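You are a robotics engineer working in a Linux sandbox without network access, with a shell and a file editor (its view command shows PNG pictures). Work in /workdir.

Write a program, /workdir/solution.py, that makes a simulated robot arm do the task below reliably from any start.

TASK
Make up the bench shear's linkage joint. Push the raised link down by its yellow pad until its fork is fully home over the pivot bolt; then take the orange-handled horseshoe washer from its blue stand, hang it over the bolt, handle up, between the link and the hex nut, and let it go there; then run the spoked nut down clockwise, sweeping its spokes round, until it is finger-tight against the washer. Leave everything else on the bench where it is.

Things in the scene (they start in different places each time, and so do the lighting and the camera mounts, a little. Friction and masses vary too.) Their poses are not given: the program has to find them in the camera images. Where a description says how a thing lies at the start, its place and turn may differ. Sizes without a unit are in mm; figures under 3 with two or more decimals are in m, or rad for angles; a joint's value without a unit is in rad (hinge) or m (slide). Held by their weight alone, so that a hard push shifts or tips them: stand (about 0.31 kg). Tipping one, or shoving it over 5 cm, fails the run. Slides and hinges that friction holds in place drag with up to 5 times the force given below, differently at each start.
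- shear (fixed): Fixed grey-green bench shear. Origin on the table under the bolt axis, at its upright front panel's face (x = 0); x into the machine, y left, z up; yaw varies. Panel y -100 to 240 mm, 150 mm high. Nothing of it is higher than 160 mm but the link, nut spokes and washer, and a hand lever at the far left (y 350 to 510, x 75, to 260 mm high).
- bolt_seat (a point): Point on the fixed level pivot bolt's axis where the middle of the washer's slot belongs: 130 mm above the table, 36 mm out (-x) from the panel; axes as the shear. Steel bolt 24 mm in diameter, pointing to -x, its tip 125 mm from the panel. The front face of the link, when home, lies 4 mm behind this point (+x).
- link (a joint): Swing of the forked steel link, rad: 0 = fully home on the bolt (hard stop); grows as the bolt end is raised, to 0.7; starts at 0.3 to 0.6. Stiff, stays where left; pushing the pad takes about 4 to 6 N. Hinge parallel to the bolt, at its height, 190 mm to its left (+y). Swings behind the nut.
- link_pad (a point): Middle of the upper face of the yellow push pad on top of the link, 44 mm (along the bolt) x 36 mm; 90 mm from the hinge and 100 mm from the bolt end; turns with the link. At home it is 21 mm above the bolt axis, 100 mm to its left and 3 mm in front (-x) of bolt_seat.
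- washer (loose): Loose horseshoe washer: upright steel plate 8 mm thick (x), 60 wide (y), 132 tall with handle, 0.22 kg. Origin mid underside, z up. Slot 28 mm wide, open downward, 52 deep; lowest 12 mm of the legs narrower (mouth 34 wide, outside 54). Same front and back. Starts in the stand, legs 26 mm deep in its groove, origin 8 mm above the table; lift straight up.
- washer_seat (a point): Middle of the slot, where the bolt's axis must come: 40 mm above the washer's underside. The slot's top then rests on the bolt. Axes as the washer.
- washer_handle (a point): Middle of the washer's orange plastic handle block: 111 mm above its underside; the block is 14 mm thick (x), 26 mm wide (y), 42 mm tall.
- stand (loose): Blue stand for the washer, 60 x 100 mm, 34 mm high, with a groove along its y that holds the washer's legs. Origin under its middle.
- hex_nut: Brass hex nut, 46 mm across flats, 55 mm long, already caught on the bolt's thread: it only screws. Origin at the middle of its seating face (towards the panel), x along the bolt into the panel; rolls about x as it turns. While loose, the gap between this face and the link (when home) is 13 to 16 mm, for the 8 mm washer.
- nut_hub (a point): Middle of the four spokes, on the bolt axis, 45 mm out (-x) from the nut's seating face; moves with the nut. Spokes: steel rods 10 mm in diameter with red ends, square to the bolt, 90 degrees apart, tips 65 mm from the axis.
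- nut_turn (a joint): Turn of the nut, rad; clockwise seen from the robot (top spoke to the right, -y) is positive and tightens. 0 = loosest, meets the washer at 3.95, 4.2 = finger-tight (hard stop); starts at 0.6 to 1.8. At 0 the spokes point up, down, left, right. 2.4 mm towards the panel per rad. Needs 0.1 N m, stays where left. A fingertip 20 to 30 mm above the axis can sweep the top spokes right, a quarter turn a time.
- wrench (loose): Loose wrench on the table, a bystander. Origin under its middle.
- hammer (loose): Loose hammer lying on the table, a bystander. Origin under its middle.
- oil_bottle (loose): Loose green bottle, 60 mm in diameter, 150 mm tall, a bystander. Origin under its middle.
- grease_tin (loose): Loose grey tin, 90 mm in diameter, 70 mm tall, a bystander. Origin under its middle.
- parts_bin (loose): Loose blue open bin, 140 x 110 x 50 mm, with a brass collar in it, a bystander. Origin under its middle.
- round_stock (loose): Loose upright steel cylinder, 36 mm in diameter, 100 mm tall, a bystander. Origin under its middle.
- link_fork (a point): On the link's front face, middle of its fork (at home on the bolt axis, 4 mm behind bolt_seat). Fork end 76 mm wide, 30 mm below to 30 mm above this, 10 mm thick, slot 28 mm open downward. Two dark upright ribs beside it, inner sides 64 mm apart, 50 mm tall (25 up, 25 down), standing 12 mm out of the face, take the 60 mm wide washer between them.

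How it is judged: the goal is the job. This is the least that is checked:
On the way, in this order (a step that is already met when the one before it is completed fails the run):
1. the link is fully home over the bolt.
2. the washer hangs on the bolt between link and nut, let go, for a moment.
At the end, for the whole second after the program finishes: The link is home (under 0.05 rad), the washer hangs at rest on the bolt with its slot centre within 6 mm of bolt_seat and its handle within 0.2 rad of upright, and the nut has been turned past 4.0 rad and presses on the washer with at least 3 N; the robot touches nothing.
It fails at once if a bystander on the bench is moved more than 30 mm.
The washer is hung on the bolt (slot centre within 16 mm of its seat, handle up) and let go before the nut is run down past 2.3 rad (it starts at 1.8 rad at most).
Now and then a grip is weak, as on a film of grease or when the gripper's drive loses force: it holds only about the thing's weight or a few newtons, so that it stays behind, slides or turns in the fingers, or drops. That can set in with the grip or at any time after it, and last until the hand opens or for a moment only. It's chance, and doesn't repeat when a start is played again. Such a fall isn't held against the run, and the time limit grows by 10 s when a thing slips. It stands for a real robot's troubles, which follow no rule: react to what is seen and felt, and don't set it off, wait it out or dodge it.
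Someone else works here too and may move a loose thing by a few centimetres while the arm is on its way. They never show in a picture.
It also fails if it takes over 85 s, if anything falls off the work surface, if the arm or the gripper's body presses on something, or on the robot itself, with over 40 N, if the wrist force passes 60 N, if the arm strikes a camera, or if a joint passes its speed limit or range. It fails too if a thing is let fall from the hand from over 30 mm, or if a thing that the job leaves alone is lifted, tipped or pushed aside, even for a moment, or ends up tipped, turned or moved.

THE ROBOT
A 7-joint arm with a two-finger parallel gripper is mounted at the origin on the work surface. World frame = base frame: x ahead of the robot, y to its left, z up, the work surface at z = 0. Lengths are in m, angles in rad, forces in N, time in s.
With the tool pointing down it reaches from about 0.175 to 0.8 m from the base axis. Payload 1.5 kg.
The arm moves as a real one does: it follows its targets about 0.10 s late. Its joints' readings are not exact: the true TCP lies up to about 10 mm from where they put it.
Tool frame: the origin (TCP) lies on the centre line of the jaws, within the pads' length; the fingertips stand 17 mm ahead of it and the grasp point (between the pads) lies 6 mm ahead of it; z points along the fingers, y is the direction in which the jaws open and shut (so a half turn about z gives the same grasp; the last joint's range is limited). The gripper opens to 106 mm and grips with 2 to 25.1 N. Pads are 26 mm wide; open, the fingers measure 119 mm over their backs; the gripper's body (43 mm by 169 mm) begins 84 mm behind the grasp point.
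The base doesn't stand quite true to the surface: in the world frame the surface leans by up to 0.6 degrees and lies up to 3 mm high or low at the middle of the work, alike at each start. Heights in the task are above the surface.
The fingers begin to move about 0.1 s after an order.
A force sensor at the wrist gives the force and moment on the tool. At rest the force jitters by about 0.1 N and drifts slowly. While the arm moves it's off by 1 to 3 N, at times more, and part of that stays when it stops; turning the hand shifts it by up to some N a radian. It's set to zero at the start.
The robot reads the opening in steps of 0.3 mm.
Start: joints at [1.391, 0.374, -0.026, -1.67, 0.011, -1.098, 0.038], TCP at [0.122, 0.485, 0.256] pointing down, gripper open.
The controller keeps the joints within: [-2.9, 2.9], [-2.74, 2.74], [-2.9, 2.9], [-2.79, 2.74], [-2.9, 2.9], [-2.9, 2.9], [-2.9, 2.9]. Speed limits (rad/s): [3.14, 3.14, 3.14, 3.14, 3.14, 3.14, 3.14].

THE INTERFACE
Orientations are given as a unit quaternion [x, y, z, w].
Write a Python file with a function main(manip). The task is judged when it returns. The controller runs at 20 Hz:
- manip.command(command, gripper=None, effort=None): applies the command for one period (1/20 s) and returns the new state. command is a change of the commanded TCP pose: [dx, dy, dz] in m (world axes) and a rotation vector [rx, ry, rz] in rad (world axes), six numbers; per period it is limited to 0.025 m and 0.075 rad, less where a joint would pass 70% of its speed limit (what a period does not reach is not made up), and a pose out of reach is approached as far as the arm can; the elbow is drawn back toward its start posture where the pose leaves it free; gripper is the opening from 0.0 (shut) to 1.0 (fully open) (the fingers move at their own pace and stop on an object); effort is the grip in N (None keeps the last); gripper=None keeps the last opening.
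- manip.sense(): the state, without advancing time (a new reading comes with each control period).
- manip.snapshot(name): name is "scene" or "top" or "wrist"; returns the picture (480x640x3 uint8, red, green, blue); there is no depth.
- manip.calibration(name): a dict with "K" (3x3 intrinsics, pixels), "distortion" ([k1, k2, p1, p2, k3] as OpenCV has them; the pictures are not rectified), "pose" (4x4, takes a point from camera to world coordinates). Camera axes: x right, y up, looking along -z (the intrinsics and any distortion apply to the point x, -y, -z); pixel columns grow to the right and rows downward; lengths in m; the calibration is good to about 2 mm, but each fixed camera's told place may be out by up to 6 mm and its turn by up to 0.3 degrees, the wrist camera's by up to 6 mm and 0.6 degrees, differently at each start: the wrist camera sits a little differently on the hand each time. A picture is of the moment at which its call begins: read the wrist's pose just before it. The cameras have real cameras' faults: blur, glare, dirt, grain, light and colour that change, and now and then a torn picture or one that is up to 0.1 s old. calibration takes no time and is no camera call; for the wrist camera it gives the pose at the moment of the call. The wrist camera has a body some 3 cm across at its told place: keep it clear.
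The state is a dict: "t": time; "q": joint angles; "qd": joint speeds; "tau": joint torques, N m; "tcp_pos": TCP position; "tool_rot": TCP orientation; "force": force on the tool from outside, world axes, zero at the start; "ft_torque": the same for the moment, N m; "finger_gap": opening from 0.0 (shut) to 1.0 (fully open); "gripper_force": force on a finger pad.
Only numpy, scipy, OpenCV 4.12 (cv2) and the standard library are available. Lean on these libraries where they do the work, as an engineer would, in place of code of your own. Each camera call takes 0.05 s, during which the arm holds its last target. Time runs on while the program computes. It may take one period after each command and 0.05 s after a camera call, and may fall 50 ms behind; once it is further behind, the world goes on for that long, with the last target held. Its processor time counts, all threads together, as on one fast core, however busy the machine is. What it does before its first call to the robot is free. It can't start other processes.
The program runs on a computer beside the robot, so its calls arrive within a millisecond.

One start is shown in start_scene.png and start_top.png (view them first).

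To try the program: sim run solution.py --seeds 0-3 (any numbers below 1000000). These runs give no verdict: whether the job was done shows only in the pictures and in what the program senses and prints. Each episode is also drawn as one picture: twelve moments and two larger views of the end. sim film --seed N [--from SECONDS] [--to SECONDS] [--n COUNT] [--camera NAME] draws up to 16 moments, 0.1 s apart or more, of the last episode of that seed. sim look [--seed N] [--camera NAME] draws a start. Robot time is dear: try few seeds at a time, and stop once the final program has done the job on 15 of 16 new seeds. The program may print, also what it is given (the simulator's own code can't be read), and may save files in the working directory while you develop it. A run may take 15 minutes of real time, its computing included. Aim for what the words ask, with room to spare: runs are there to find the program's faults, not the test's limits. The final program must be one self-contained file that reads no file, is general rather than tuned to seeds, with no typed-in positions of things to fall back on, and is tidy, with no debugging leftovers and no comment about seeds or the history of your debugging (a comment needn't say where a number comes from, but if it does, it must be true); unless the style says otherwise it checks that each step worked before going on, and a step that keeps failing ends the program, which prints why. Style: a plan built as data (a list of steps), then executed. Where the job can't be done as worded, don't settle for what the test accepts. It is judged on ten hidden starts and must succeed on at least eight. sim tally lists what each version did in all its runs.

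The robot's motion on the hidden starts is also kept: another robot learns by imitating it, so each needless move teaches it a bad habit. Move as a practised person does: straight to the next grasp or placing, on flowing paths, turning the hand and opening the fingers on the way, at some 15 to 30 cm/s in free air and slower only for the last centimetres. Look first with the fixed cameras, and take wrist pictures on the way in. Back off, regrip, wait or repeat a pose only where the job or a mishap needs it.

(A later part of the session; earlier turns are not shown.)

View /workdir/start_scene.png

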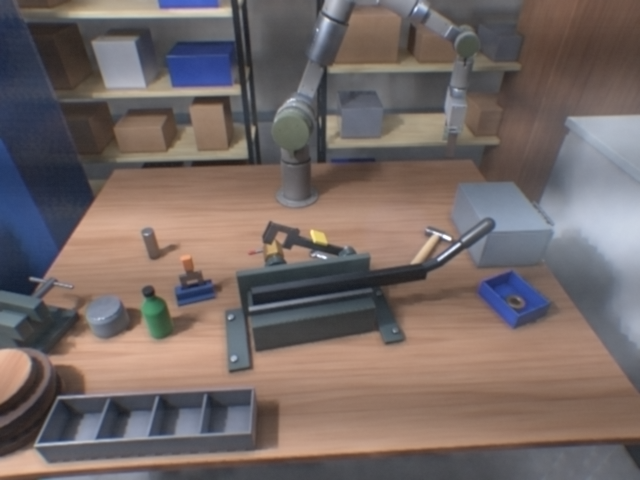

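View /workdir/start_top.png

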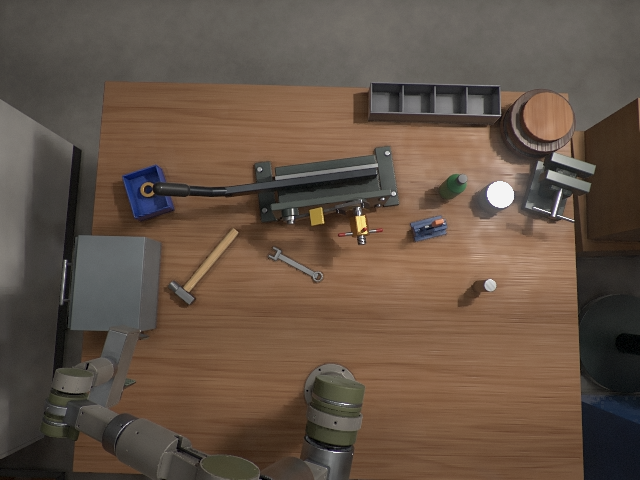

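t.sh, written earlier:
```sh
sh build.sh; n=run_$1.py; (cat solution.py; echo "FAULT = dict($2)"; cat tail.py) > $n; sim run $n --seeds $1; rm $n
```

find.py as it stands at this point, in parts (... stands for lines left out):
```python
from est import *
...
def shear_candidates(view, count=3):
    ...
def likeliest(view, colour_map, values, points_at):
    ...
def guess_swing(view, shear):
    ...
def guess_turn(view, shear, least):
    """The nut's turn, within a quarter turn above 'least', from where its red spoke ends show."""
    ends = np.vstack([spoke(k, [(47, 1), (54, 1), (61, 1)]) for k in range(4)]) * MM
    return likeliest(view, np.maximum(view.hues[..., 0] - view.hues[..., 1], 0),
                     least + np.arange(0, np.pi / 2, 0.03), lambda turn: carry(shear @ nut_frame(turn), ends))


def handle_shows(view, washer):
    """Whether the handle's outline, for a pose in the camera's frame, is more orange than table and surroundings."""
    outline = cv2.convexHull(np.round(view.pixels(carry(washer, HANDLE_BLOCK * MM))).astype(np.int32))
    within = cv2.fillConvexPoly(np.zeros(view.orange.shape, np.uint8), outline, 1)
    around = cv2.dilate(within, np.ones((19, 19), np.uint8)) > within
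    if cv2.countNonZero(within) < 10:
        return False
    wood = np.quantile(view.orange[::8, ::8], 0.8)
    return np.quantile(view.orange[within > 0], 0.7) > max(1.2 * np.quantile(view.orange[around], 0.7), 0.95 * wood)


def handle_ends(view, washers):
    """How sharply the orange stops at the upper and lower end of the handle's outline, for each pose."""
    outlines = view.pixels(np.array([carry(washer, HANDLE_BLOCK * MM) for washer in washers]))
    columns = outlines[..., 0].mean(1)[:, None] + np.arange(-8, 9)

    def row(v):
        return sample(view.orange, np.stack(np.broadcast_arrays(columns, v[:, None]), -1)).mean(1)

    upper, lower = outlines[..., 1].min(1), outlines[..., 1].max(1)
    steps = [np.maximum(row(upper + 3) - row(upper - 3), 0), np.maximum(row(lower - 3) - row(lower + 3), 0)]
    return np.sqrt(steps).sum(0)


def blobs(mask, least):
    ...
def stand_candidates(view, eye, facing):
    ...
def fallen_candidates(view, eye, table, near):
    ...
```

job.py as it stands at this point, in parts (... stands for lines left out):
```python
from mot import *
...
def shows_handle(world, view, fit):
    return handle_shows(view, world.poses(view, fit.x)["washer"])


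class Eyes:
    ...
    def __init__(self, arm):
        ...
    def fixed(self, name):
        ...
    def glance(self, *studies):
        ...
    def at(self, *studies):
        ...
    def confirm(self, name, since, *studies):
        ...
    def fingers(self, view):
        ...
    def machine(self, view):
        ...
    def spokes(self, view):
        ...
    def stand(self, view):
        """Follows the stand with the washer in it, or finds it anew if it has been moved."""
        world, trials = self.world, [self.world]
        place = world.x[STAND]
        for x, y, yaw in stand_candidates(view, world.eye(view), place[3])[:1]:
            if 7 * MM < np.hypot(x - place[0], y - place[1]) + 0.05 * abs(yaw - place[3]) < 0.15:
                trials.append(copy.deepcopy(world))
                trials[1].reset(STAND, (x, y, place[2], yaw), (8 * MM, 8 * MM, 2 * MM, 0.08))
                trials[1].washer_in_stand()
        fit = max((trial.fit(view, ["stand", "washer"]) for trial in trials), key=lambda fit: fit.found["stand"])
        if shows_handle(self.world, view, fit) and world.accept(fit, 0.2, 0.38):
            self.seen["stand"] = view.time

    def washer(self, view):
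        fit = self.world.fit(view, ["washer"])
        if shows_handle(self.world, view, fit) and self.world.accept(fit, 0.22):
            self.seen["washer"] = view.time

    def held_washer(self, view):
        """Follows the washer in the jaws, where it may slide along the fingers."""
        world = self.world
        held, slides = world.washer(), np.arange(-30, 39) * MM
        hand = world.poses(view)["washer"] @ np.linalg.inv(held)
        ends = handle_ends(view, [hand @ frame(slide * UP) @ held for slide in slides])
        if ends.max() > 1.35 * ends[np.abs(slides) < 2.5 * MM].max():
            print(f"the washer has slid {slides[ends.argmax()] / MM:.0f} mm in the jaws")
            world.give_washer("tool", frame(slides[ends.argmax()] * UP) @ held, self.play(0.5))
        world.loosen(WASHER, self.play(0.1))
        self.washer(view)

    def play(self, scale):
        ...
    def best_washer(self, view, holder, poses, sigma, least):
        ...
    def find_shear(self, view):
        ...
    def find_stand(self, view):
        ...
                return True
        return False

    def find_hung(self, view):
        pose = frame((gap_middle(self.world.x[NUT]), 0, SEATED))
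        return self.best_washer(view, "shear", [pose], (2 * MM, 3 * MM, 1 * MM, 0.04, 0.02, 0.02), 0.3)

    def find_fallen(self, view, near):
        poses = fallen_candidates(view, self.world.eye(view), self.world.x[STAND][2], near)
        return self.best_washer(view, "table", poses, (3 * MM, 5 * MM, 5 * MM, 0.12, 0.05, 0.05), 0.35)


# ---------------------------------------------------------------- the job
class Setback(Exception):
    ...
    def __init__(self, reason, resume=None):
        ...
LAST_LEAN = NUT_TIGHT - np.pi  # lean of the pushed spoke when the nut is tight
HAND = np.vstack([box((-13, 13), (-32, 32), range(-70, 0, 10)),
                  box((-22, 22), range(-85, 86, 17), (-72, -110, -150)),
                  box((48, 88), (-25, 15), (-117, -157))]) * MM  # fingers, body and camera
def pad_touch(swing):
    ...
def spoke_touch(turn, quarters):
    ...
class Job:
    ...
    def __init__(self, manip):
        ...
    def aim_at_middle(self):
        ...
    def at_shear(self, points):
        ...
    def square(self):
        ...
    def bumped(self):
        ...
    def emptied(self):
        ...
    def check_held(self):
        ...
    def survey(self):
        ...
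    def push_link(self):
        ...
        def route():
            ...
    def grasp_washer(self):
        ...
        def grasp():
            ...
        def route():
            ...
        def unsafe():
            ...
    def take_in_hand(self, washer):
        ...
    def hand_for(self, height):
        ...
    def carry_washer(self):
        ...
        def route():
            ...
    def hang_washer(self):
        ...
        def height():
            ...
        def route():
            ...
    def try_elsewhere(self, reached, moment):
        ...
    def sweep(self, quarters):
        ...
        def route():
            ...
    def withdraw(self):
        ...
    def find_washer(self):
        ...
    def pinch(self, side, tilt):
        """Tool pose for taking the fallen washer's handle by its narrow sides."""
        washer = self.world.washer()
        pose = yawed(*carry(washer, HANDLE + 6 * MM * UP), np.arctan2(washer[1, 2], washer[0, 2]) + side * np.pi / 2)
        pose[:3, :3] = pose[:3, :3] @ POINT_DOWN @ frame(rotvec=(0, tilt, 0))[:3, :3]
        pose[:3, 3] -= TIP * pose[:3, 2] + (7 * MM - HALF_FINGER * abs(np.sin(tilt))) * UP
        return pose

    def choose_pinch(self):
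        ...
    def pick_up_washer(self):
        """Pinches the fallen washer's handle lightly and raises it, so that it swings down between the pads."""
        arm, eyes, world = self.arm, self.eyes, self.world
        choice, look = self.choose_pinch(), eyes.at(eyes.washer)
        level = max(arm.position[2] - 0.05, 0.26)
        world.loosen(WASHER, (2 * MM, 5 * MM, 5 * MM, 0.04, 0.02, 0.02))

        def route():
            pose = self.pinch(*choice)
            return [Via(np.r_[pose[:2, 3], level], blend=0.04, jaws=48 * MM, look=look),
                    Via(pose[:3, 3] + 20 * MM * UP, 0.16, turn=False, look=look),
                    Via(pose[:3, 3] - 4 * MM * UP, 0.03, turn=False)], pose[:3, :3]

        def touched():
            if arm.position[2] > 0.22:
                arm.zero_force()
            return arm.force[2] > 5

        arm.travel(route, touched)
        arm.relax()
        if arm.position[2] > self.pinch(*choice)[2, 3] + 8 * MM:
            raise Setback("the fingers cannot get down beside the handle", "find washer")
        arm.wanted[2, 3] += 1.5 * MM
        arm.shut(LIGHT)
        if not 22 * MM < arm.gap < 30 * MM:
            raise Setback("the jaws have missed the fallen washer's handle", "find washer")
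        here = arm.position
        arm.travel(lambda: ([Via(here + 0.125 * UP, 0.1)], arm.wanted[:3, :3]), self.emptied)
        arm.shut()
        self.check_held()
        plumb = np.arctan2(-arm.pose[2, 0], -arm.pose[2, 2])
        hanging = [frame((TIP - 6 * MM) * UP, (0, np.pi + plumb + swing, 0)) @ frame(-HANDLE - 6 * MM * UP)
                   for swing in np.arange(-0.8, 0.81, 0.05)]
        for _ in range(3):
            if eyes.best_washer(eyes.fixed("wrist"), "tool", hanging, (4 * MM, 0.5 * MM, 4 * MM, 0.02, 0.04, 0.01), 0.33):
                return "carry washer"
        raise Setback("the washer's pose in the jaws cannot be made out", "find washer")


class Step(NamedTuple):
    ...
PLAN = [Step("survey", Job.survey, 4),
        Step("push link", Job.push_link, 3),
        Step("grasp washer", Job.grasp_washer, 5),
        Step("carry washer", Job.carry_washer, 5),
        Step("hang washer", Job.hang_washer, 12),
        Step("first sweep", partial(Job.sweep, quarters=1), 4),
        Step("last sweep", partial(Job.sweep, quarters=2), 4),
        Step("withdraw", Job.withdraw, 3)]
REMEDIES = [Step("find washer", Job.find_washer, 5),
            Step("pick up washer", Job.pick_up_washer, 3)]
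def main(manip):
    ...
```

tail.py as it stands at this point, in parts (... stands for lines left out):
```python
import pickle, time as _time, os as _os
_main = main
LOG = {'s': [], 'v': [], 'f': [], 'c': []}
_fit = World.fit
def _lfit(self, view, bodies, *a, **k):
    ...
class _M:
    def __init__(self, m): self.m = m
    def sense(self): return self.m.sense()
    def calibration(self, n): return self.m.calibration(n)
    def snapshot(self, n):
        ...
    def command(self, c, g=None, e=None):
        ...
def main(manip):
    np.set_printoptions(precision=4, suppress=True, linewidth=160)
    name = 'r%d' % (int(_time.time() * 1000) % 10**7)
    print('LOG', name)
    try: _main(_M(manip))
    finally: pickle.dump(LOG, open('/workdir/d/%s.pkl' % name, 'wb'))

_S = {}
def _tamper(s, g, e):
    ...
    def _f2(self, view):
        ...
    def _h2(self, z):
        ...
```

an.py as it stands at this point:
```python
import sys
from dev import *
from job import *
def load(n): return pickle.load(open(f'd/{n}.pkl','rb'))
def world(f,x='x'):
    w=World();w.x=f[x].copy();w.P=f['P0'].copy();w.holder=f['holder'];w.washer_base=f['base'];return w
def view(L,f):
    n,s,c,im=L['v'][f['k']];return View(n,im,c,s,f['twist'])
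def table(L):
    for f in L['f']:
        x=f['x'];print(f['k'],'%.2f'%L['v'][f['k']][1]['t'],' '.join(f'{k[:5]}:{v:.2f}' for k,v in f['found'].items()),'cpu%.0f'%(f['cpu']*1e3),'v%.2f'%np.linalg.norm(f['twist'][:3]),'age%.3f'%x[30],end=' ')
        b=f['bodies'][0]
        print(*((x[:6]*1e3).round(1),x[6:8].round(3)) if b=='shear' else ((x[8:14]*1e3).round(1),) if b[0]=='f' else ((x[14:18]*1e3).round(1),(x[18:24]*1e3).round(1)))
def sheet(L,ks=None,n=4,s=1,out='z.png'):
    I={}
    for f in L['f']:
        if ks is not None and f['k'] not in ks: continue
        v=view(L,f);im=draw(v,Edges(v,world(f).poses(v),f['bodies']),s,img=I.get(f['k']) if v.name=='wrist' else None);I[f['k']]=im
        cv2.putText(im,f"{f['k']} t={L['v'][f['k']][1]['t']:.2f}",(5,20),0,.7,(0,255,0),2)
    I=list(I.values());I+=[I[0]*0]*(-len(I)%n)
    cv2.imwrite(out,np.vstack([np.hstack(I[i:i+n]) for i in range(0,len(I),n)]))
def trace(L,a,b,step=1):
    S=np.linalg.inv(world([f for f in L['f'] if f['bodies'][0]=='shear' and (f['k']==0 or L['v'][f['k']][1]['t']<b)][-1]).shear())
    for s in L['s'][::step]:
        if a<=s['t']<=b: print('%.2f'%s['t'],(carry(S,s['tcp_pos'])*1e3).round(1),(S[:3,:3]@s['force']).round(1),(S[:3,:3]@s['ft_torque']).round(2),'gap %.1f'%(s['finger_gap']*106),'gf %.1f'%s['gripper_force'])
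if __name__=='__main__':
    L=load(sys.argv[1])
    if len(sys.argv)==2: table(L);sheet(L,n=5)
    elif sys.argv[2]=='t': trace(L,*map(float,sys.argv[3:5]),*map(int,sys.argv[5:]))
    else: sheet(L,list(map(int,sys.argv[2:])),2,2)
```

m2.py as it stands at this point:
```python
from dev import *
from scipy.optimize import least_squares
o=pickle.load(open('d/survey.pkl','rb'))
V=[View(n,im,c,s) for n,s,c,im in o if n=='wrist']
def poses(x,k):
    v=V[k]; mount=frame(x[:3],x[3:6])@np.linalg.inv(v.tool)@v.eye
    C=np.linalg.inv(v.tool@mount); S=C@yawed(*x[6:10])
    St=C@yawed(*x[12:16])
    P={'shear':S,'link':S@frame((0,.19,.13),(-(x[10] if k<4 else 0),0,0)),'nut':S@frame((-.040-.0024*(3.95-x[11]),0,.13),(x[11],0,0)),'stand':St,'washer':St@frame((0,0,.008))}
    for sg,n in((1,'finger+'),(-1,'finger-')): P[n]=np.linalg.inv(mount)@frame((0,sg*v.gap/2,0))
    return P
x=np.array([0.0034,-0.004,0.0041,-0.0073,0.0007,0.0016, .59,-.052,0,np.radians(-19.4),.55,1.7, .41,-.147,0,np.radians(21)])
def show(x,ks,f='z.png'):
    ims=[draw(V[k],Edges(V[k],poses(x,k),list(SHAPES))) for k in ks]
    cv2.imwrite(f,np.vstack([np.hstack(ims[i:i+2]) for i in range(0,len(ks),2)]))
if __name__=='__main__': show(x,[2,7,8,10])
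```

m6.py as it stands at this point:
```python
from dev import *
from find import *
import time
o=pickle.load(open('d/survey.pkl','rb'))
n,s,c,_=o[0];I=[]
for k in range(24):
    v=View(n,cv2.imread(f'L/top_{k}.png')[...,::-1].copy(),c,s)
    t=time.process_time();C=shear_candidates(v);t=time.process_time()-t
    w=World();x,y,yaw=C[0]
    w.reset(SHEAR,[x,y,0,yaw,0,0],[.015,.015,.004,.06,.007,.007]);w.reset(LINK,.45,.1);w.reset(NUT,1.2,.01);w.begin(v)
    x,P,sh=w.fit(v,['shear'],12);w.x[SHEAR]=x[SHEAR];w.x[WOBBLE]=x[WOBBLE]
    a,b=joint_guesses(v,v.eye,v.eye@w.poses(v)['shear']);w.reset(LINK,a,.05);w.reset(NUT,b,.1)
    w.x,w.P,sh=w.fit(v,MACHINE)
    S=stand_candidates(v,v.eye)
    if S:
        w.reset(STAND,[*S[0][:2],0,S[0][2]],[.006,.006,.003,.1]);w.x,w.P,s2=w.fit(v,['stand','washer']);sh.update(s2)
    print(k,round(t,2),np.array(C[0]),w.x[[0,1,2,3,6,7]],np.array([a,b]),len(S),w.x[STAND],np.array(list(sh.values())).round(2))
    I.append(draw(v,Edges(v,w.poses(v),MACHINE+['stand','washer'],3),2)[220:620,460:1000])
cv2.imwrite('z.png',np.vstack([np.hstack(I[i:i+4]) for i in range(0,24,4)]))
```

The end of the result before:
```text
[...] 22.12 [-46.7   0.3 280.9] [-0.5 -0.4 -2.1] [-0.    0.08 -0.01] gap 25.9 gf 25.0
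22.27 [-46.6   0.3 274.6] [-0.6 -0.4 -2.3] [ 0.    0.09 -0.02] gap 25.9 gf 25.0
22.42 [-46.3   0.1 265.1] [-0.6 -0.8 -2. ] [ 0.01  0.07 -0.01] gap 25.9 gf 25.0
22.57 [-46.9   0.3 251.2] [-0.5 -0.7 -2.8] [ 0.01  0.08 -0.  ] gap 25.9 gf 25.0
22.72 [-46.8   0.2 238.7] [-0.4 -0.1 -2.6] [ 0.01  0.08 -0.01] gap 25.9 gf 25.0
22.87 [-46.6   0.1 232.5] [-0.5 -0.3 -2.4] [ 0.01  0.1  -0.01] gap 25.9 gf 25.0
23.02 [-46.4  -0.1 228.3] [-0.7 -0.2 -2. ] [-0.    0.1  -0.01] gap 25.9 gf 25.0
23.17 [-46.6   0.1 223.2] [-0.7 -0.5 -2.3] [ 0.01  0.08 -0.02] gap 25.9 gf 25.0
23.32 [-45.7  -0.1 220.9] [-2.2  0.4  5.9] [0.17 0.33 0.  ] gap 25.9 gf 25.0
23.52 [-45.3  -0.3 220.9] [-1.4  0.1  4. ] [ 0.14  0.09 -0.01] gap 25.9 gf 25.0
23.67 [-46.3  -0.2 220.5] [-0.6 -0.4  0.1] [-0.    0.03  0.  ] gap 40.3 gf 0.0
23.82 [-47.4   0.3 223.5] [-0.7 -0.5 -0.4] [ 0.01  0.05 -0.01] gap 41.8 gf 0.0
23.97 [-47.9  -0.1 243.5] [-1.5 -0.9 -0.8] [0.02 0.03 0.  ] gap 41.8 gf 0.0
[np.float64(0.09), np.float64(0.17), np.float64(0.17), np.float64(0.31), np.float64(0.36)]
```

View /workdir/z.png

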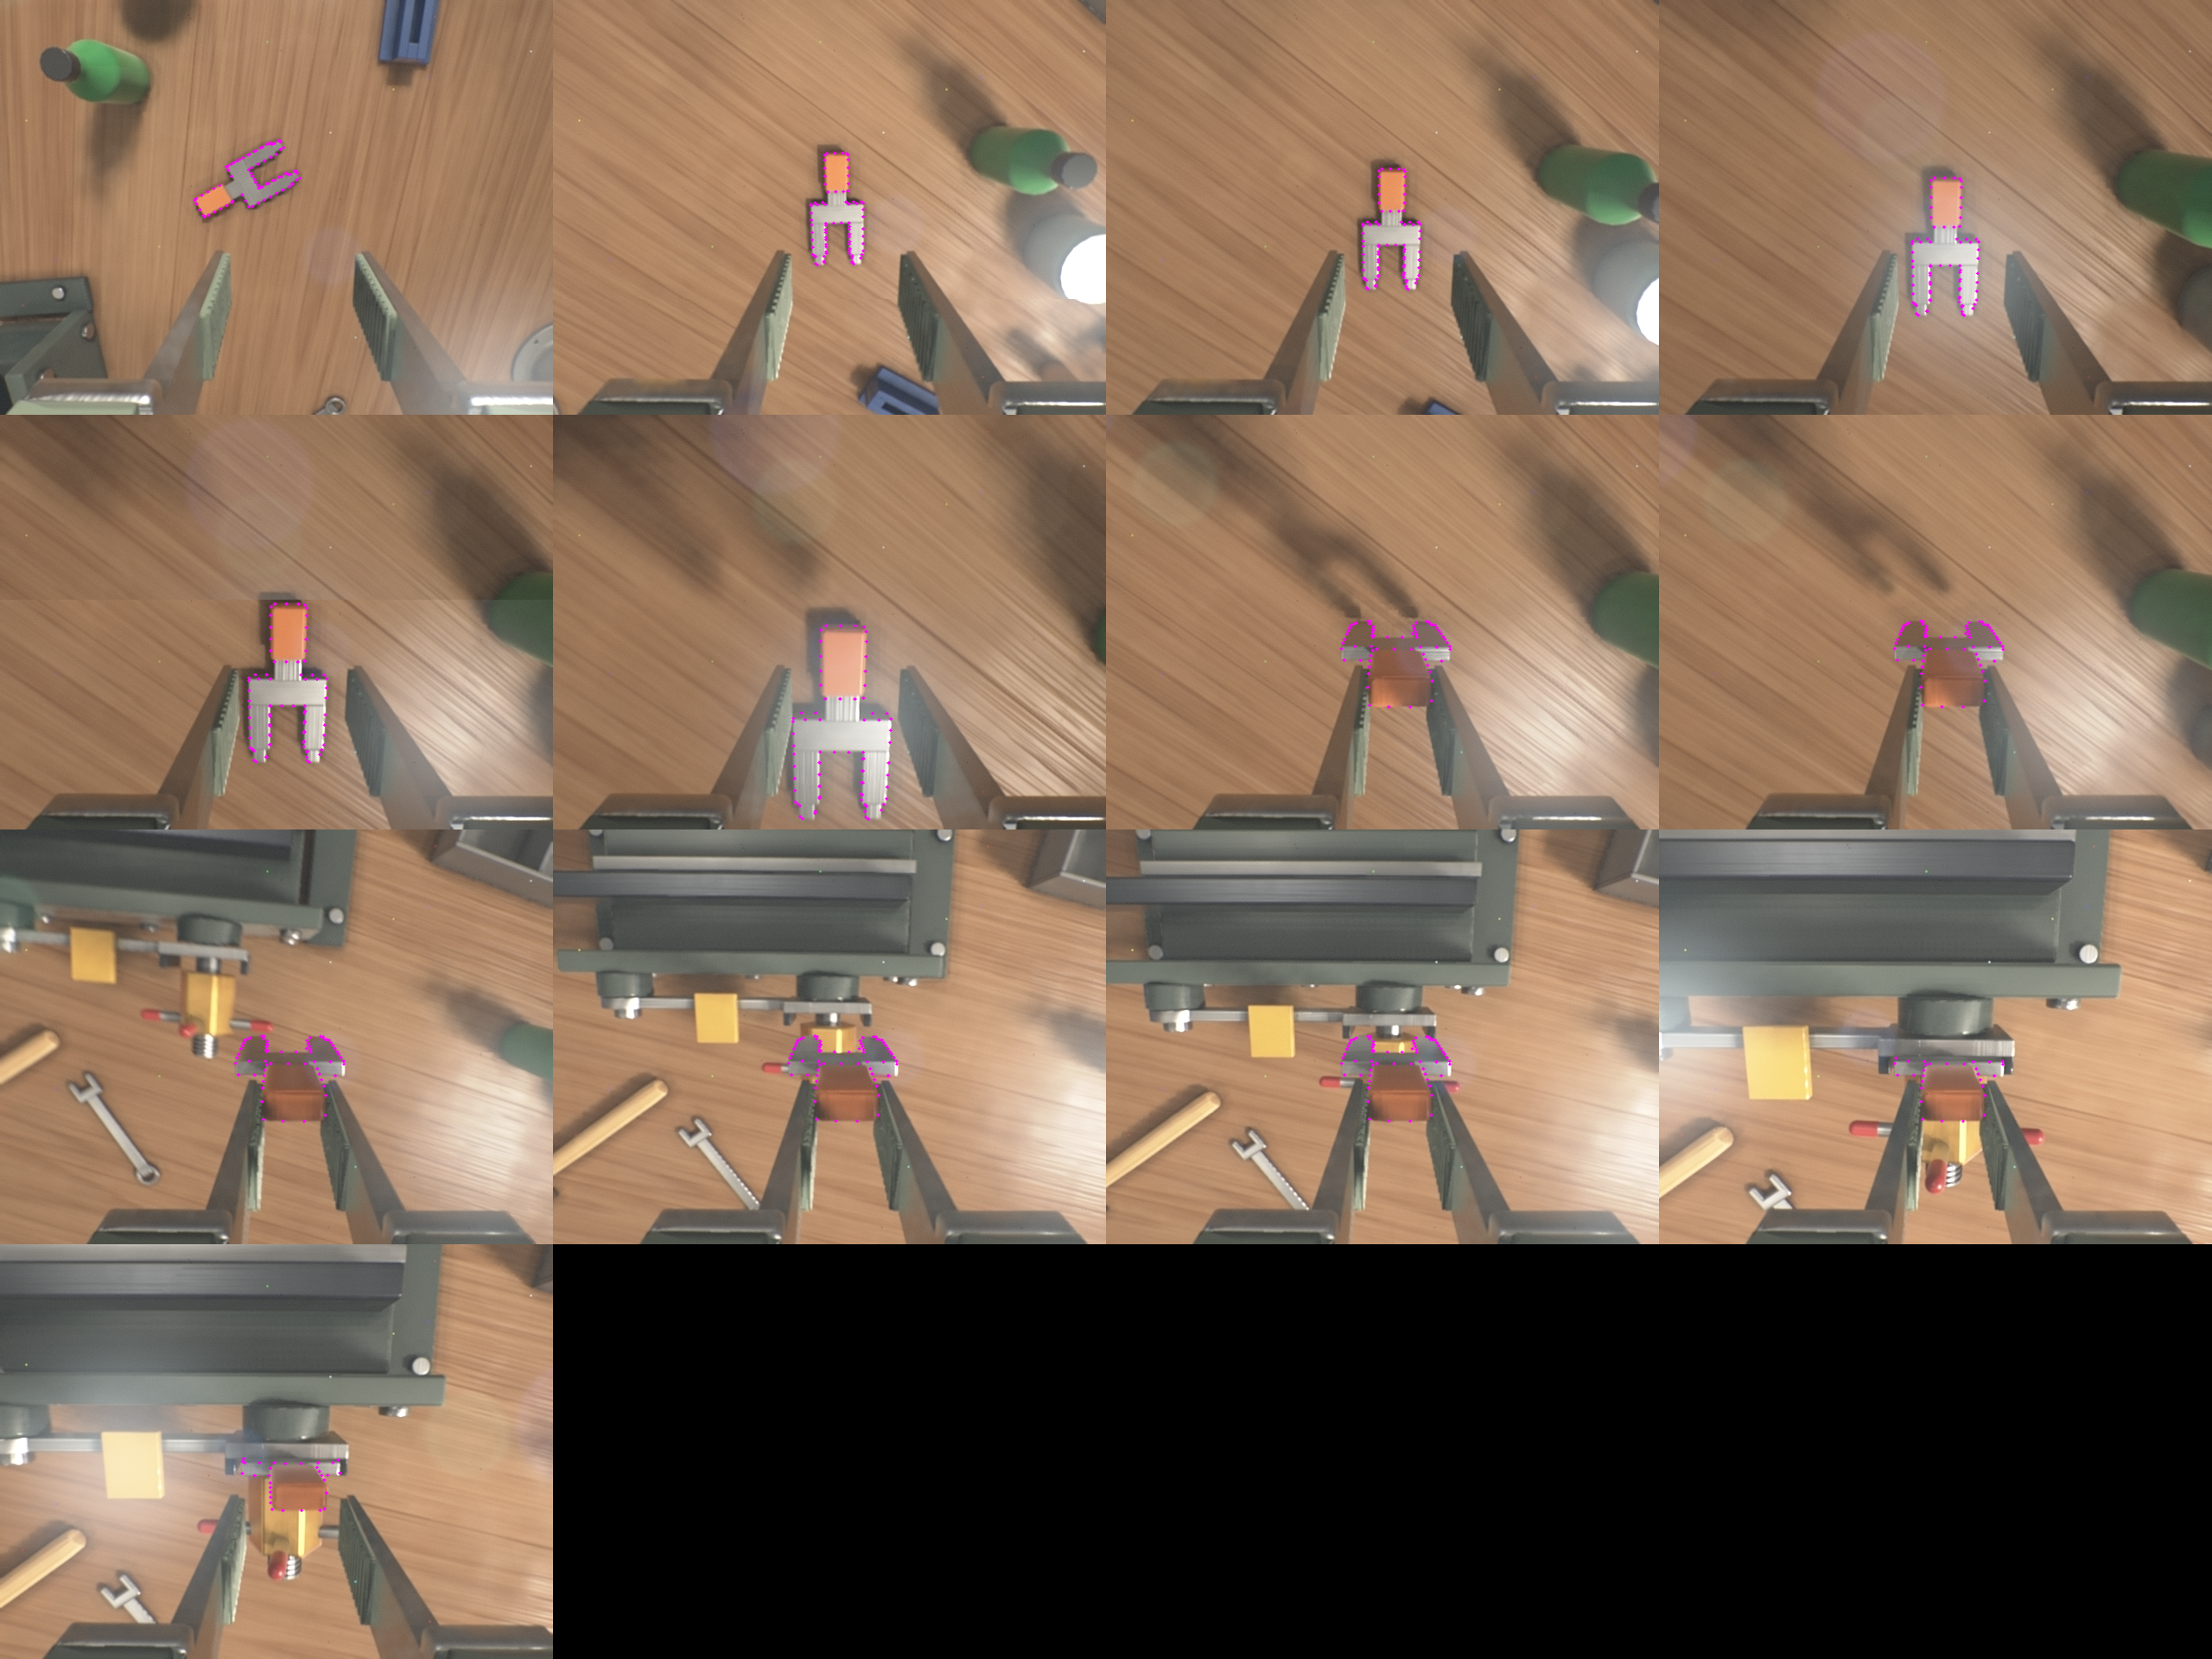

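```bash
cd /workdir; python3 - <<'E'
s=open('find.py').read()
a=s.index('def handle_shows');b=s.index('def handle_ends')
s=s[:a]+'''def handle_shows(view, washer, edge_share):
    """Whether the handle is where a pose in the camera's frame puts it.

    It must be more orange than the table and its surroundings; where glare takes that away, the edges decide.
    """
    outline = cv2.convexHull(np.round(view.pixels(carry(washer, HANDLE_BLOCK * MM))).astype(np.int32))
    within = cv2.fillConvexPoly(np.zeros(view.orange.shape, np.uint8), outline, 1)
    around = cv2.dilate(within, np.ones((19, 19), np.uint8)) > within
    if cv2.countNonZero(within) < 10:
        return False
    orange, wood = np.quantile(view.orange[within > 0], 0.7), np.quantile(view.orange[::8, ::8], 0.8)
    if orange > max(1.2 * np.quantile(view.orange[around], 0.7), 0.95 * wood):
        return True
    clipped = np.median(view.rgb[..., 0][within > 0]) > 245
    return orange > 0.45 * wood and edge_share > (0.33 if clipped else 0.5)


'''+s[b:]
open('find.py','w').write(s)
s=open('job.py').read()
s=s.replace('handle_shows(view, world.poses(view, fit.x)["washer"])','handle_shows(view, world.poses(view, fit.x)["washer"], fit.found["washer"])')
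s=s.replace("        if shows_handle(self.world, view, fit) and world.accept(fit, 0.2, 0.38):","        if world.accept(fit, 0.2, 0.38):")
a=s.index('    def washer(self');b=s.index('        held, slides')
s=s[:a]+'''    def washer(self, view, least=0.22):
        fit = self.world.fit(view, ["washer"])
        present = self.world.holder == "tool" or shows_handle(self.world, view, fit)
        if present and self.world.accept(fit, least):
            self.seen["washer"] = view.time

    def held_washer(self, view):
        """Follows the washer in the jaws, where it may slide along the fingers or, held by its sides, swing."""
        world = self.world
        if view.gap > 20 * MM:
            world.loosen(WASHER, self.play(0.3))
            self.washer(view, 0.42)
            if self.seen["washer"] < view.time:
                self.find_swung(view, world.washer(), (-0.12, -0.06, 0, 0.06, 0.12))
            return
'''+s[b:]
s=s.replace('''    def find_fallen(''','''    def find_swung(self, view, pose, swings):
        """Finds the washer, held by its handle's sides, about this pose in the tool's frame."""
        pivot = carry(pose, HANDLE)
        poses = [frame(pivot + np.array([across, 0, along]) * MM, (0, swing, 0)) @ frame(-pivot) @ pose
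                 for swing in swings for across in (-6, 0, 6) for along in (0, 8)]
        return self.best_washer(view, "tool", poses, (3 * MM, 0.5 * MM, 4 * MM, 0.02, 0.04, 0.01), 0.38)

    def find_fallen(''').replace("0.12, 0.05, 0.05), 0.35)","0.12, 0.05, 0.05), 0.48)")
a=s.index('        hanging = [');b=s.index('                return "carry washer"')
s=s[:a]+'''        hanging = frame((TIP - 4 * MM) * UP, (0, np.pi + plumb, 0)) @ frame(-HANDLE)
        for _ in range(3):
            if eyes.find_swung(eyes.fixed("wrist"), hanging, np.arange(-4, 5) * 0.07):
'''+s[b:]
s=s.replace("carry(washer, HANDLE + 6 * MM * UP)","carry(washer, HANDLE)").replace("here + 0.125 * UP","here + 0.135 * UP")
open('job.py','w').write(s)
s=open('mot.py').read()
s=s.replace("25.0, 4.0","25.0, 5.0");open('mot.py','w').write(s)
s=open('tail.py').read()
s=s.replace("    finally: pickle.dump(LOG, open('/workdir/d/%s.pkl' % name, 'wb'))","""    finally:
        LOG['v'] = [(n, s, c, cv2.imencode('.jpg', im, [1, 98, cv2.IMWRITE_JPEG_SAMPLING_FACTOR, cv2.IMWRITE_JPEG_SAMPLING_FACTOR_444])[1]) for n, s, c, im in LOG['v']]
        pickle.dump(LOG, open('/workdir/d/%s.pkl' % name, 'wb'))""")
open('tail.py','w').write(s)
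s=open('an.py').read()
s=s.replace("def load(n): return pickle.load(open(f'd/{n}.pkl','rb'))","""def load(n):
    L=pickle.load(open(f'd/{n}.pkl','rb'));L['v']=[(n,s,c,im if im.ndim==3 else cv2.imdecode(im,1)) for n,s,c,im in L['v']];return L""")
open('an.py','w').write(s)
E
sh t.sh 0 ""; sh t.sh 11 "drop=.2"; sh t.sh 23 "drop=.1"
```

```text
seed 0: ran (19.87 s, 0.07 s of it while the program computed)
  peaks (forces smoothed over 0.04 s; joint_speed as a share of its limit): {'wrist_N': 20.56, 'joint_speed': 0.49}
  printed:
    LOG r8852428
      0.0 s  survey
      0.1 s  push link
      5.3 s  grasp washer
      8.4 s  carry washer
     10.8 s  hang washer
     12.9 s  first sweep
     14.8 s  last sweep
     17.5 s  withdraw
    link at -0.002 rad, nut at 4.21 rad
    done
seed 0 drawn, picture: /workdir/pics/film_21_0.png
1 run
seed 11: ran (30.53 s, 0.73 s of it while the program computed)
  peaks (forces smoothed over 0.04 s; joint_speed as a share of its limit): {'wrist_N': 21.59, 'joint_speed': 0.66}
  printed:
    LOG r8933695
      0.0 s  survey
      0.2 s  push link
      5.1 s  grasp washer
      9.2 s  carry washer
     10.8 s  carry washer: the washer has slipped out of the jaws
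     10.8 s  find washer
     11.8 s  pick up washer
     17.9 s  carry washer
     20.5 s  hang washer
     22.5 s  first sweep
     25.5 s  last sweep
     28.1 s  withdraw
    link at 0.007 rad, nut at 4.21 rad
    done
seed 11 drawn, picture: /workdir/pics/film_22_11.png
1 run
seed 23: ran (31.37 s, 0.57 s of it while the program computed)
  peaks (forces smoothed over 0.04 s; joint_speed as a share of its limit): {'wrist_N': 20.59, 'joint_speed': 0.5}
  printed:
    LOG r9036705
      0.0 s  survey
      0.1 s  push link
      5.2 s  grasp washer
      9.8 s  carry washer
     11.1 s  carry washer: the washer has slipped out of the jaws
     11.1 s  find washer
     12.1 s  pick up washer
     17.7 s  carry washer
     21.3 s  hang washer
     23.3 s  first sweep
     26.3 s  last sweep
     29.0 s  withdraw
    link at 0.004 rad, nut at 4.21 rad
    done
seed 23 drawn, picture: /workdir/pics/film_23_23.png
1 run
```

```bash
cd /workdir; for s in $(seq 24 89); do f=$(sim look --seed $s --camera top | sed 's/picture: //'); mv $f L/top_$s.png; done; cat > m9.py <<'E'
from an import *
o=pickle.load(open('d/survey.pkl','rb'));n,s,c,_=o[0];bad=[];R=[]
for k in range(90):
    v=View(n,cv2.imread(f'L/top_{k}.png')[...,::-1].copy(),c,s);e=Eyes(None);e.world.begin(v)
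    a=e.find_shear(v);fm=e.world.fit(v,MACHINE).found;b=e.find_stand(v);fs=e.world.fit(v,['stand','washer']).found;x=e.world.x
    rel=carry(np.linalg.inv(e.world.shear()),[*x[14:16],0])
    R.append([*x[[0,1,3,6,7]],*rel[:2],x[17]-x[3],np.mean(list(fm.values())),*fs.values()])
    if not(a and b) or R[-1][8]<.5 or R[-1][9]<.5: print(k,a,b,np.array(R[-1]).round(2));bad.append(k)
R=np.array(R);print(R.min(0),R.max(0),sep='\n')
I=[cv2.imread(f'L/top_{k}.png') for k in (bad+[0]*4)[:4]];cv2.imwrite('z2.png',np.vstack([np.hstack(I[:2]),np.hstack(I[2:])]))
L=load('r8852428');t=np.array([s['t'] for s in L['s']]);p=np.array([s['tcp_pos'] for s in L['s']]);v=np.linalg.norm(np.diff(p,axis=0),axis=1)/np.diff(t)
im=np.full((900,1900,3),255,np.uint8)
cv2.polylines(im,[np.c_[t[1:]*100,350-v*1000].astype(np.int32)],0,(0,0,0))
for y in (50,150,250,350): im[y,::4]=128
S=np.linalg.inv(world(L['f'][-1]).shear());q=carry(S,p)
cv2.polylines(im,[np.c_[1400-q[:,1]*2400,1130-q[:,2]*2200].astype(np.int32)],0,(200,0,0))
cv2.imwrite('z.png',im)
E
OMP_NUM_THREADS=1 python3 m9.py
```

View /workdir/z.png

View /workdir/z2.png

```text
9 True True [ 0.66  0.02  0.13  0.5   1.68 -0.17 -0.26 -0.52  0.49  0.71  0.39]
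24 False True [ 0.6   0.23  0.35  0.59  1.5  -0.37 -0.56 -0.47  0.21  0.73  0.61]
53 True False [ 0.69  0.04  0.14  0.45  0.66 -0.68  0.06 -0.14  0.67  0.2   0.16]
69 True True [ 0.56 -0.06  0.05  0.41  1.54 -0.02 -0.26  0.13  0.48  0.59  0.59]
73 True False [ 0.54 -0.01  0.16  0.38  0.64 -0.53  0.09 -0.16  0.7   0.17  0.27]
85 True False [ 0.53  0.02 -0.23  0.54  1.56 -0.51 -0.14  0.23  0.66  0.18  0.25]
88 True False [ 0.64  0.17  0.08  0.49  0.75 -0.65 -0.12 -0.08  0.6   0.16  0.22]
[ 0.5069 -0.0797 -0.6877  0.2719  0.6018 -0.6848 -0.5638 -1.4671  0.2086  0.1553  0.1612]
[0.7267 0.2333 0.5972 0.5964 1.8104 0.2477 0.0925 1.1977 0.7297 0.8086 0.848 ]
```

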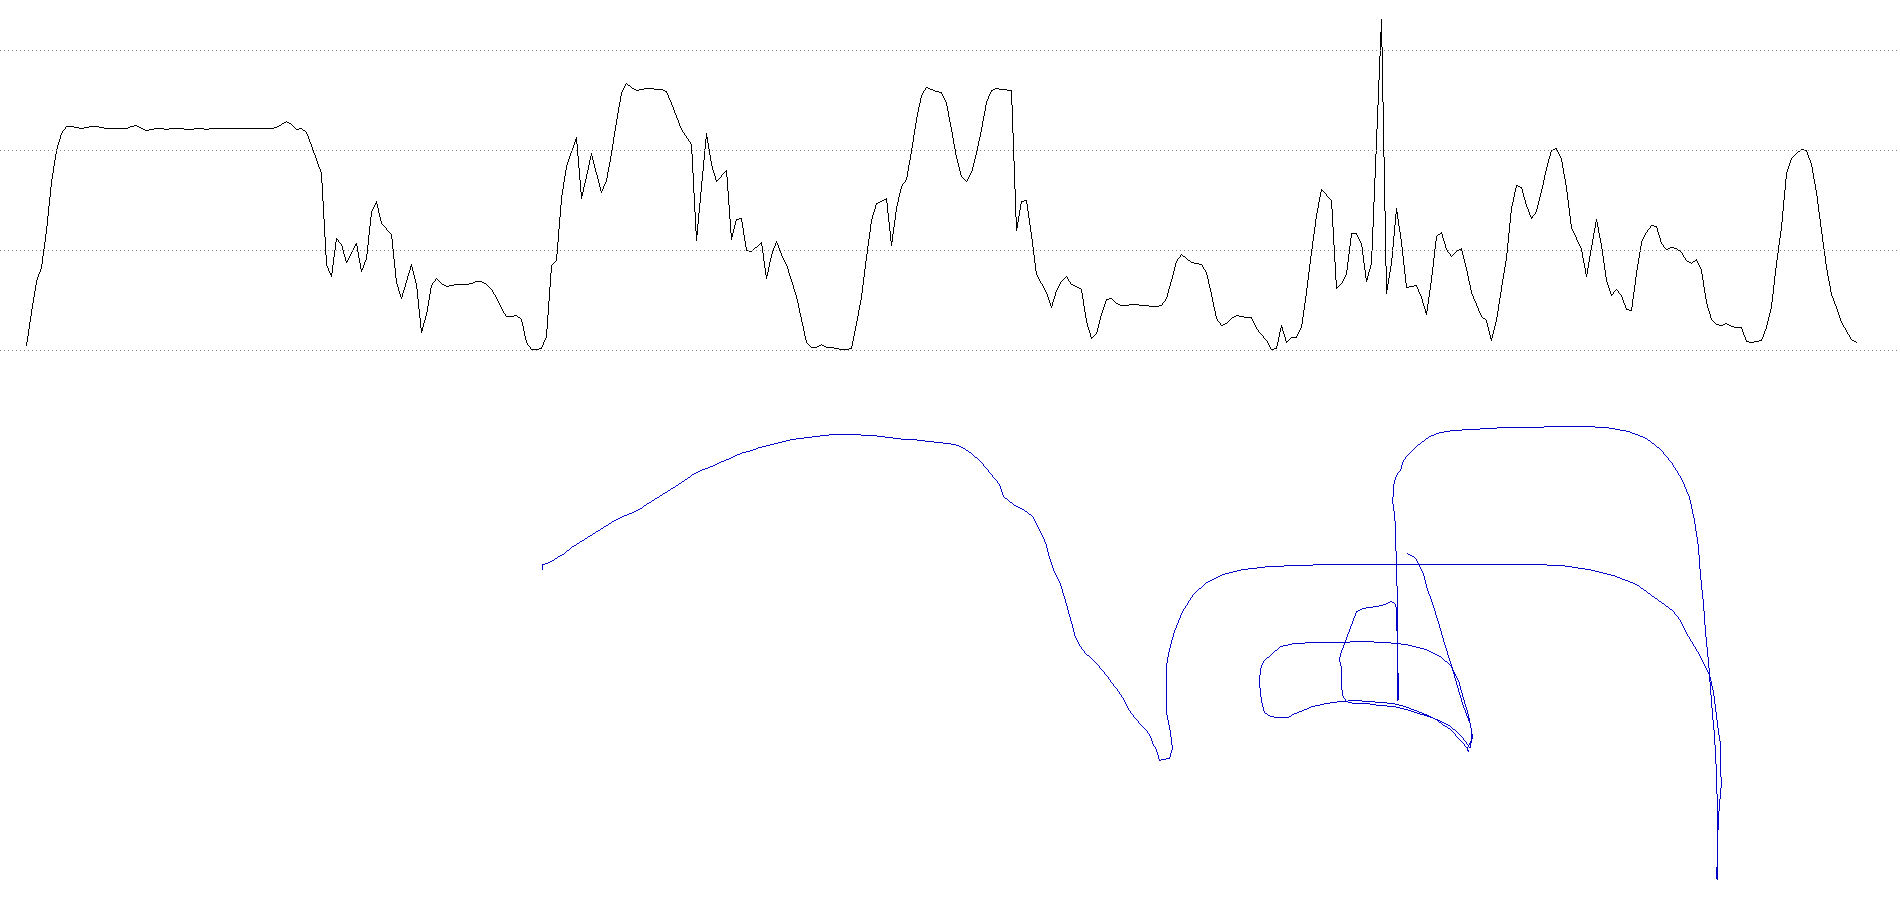

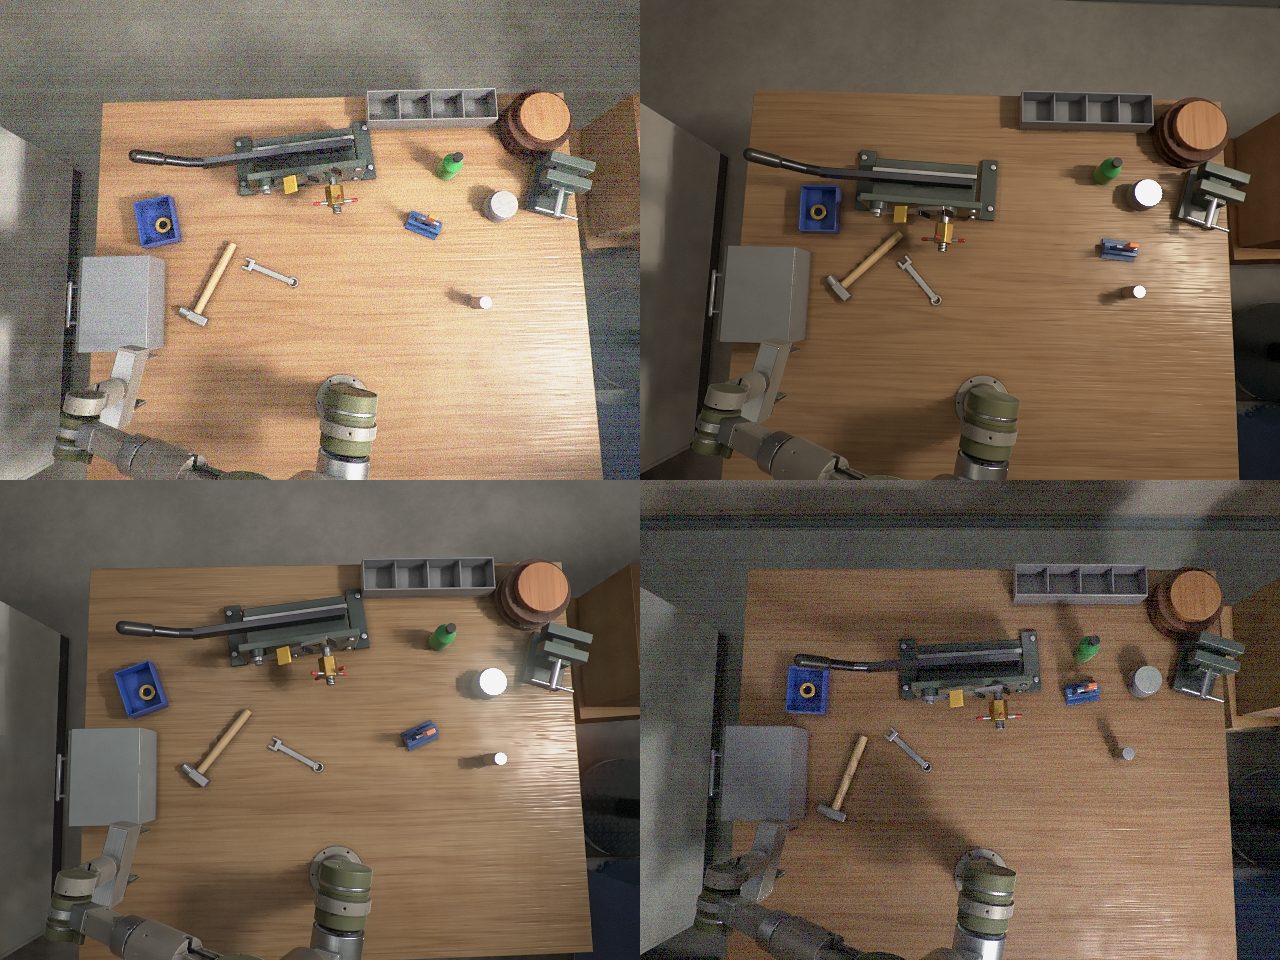

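```bash
cd /workdir; python3 - <<'E'
from an import *
o=pickle.load(open('d/survey.pkl','rb'));n,s,c,_=o[0];I=[]
for k in (53,73,85,88):
    v=View(n,cv2.imread(f'L/top_{k}.png')[...,::-1].copy(),c,s);e=Eyes(None);e.world.begin(v);e.find_shear(v);w=e.world
    for x,y,yaw in stand_candidates(v,v.eye,0):
        w.reset(STAND,(x,y,0,yaw),(.008,.008,.003,.1));f=w.fit(v,['stand','washer']);print(k,np.round([x,y,yaw],3),f.found,shows_handle(w,v,f))
    wm=cv2.transform(v.hues,np.ones((1,2)))
    I.append(np.hstack([v.rgb[130:330,330:560,::-1],cv2.cvtColor(np.clip(128+wm*500,0,255).astype(np.uint8)[130:330,330:560],cv2.COLOR_GRAY2BGR)]))
cv2.imwrite('z.png',cv2.resize(np.vstack([np.hstack(I[:2]),np.hstack(I[2:])]),None,fx=2,fy=2))
trace(load('r8852428'),13.3,14.2)
E
```

View /workdir/z.png

```text
53 [ 0.431 -0.251  0.414] {'stand': np.float64(0.34720363602591897), 'washer': np.float64(0.2707936836290469)} False
53 [ 0.431 -0.251  0.415] {'stand': np.float64(0.3474003223324499), 'washer': np.float64(0.27188616652525194)} False
53 [ 0.431 -0.251  0.423] {'stand': np.float64(0.34904165049918984), 'washer': np.float64(0.26229815832554376)} False
53 [-0.158  0.01  -0.182] {'stand': np.float64(0.282671157833735), 'washer': np.float64(0.12980161494193357)} False
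73 [ 0.548 -0.346  0.641] {'stand': np.float64(0.27416236046461323), 'washer': np.float64(0.4508974799049902)} False
73 [ 0.549 -0.346  0.65 ] {'stand': np.float64(0.27843113961741817), 'washer': np.float64(0.4438448629036273)} False
73 [ 0.548 -0.346  0.641] {'stand': np.float64(0.27422610918933543), 'washer': np.float64(0.4507996774020648)} False
85 [ 0.409 -0.177  0.421] {'stand': np.float64(0.3201142211788735), 'washer': np.float64(0.1770523207500046)} False
85 [ 0.41  -0.178  0.428] {'stand': np.float64(0.3231939827876201), 'washer': np.float64(0.1724557078499146)} False
85 [ 0.409 -0.177  0.418] {'stand': np.float64(0.3223706981946261), 'washer': np.float64(0.17817066818064953)} False
85 [-0.175 -0.005 -0.184] {'stand': np.float64(0.36654679928729156), 'washer': np.float64(0.14460947396211365)} False
85 [-0.13   0.584  1.005] {'stand': np.float64(0.18505679948454337), 'washer': np.float64(0.39180538174608204)} False
13.32 [-38.7   1.3 235. ] [ 0.8 -4.8  1.3] [-0.15 -0.02 -0.04] gap 29.8 gf 0.0
13.37 [-39.8   1.4 237.9] [ 1.  -4.3  0.1] [-0.14 -0.06 -0.04] gap 29.8 gf 0.0
13.42 [-42.7   1.7 239.4] [ 0.  -4.6 -0.1] [-0.18  0.03 -0.03] gap 25.0 gf 0.0
13.47 [-45.7   3.8 240.7] [ 0.4 -4.7  1. ] [-0.15 -0.04 -0.05] gap 16.0 gf 0.0
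13.52 [-50.7   6.5 239.7] [ 0.2 -4.   3.7] [-0.11 -0.06 -0.05] gap 6.6 gf 2.1
13.57 [-55.3  10.  238.8] [ 1.3 -3.9  7.3] [-0.08 -0.21 -0.04] gap 2.4 gf 3.7
13.62 [-59.5  13.1 238.1] [ 5.2 -5.7  9.2] [-0.5  -1.29 -0.02] gap 0.9 gf 4.8
13.67 [-61.6  15.8 237.6] [10.4 -6.7 13.2] [-0.67 -1.99 -0.02] gap 0.6 gf 6.1
13.72 [-65.1  18.1 236.5] [15.9 -8.   5.5] [-0.47 -1.36 -0.  ] gap 0.6 gf 0.0
13.82 [-90.9  24.9 217. ] [-2.2 -3.9 -3. ] [-0.06  0.2  -0.04] gap 0.6 gf 0.0
13.87 [-89.4  25.1 214.6] [ 0.2 -4.5  1.2] [-0.12 -0.02 -0.04] gap 0.6 gf 0.0
13.92 [-89.   24.3 210.4] [ 0.4 -5.6  0.8] [-0.18 -0.05 -0.05] gap 0.6 gf 0.0
13.97 [-90.8  24.3 203.5] [-0.5 -4.5  0.2] [-0.14  0.01 -0.04] gap 0.6 gf 0.0
14.02 [-92.1  23.9 198.3] [-0.2 -4.  -0.8] [-0.1   0.01 -0.05] gap 0.6 gf 0.0
14.07 [-92.2  22.3 195.6] [ 0.1 -3.4 -0.4] [-0.1   0.   -0.04] gap 0.6 gf 0.0
14.12 [-91.9  19.3 194.7] [ 0.5 -4.3 -0.2] [-0.13  0.   -0.04] gap 0.6 gf 0.0
14.17 [-91.2  16.1 194.6] [ 0.  -4.2  0.5] [-0.16  0.   -0.04] gap 0.6 gf 0.0
```

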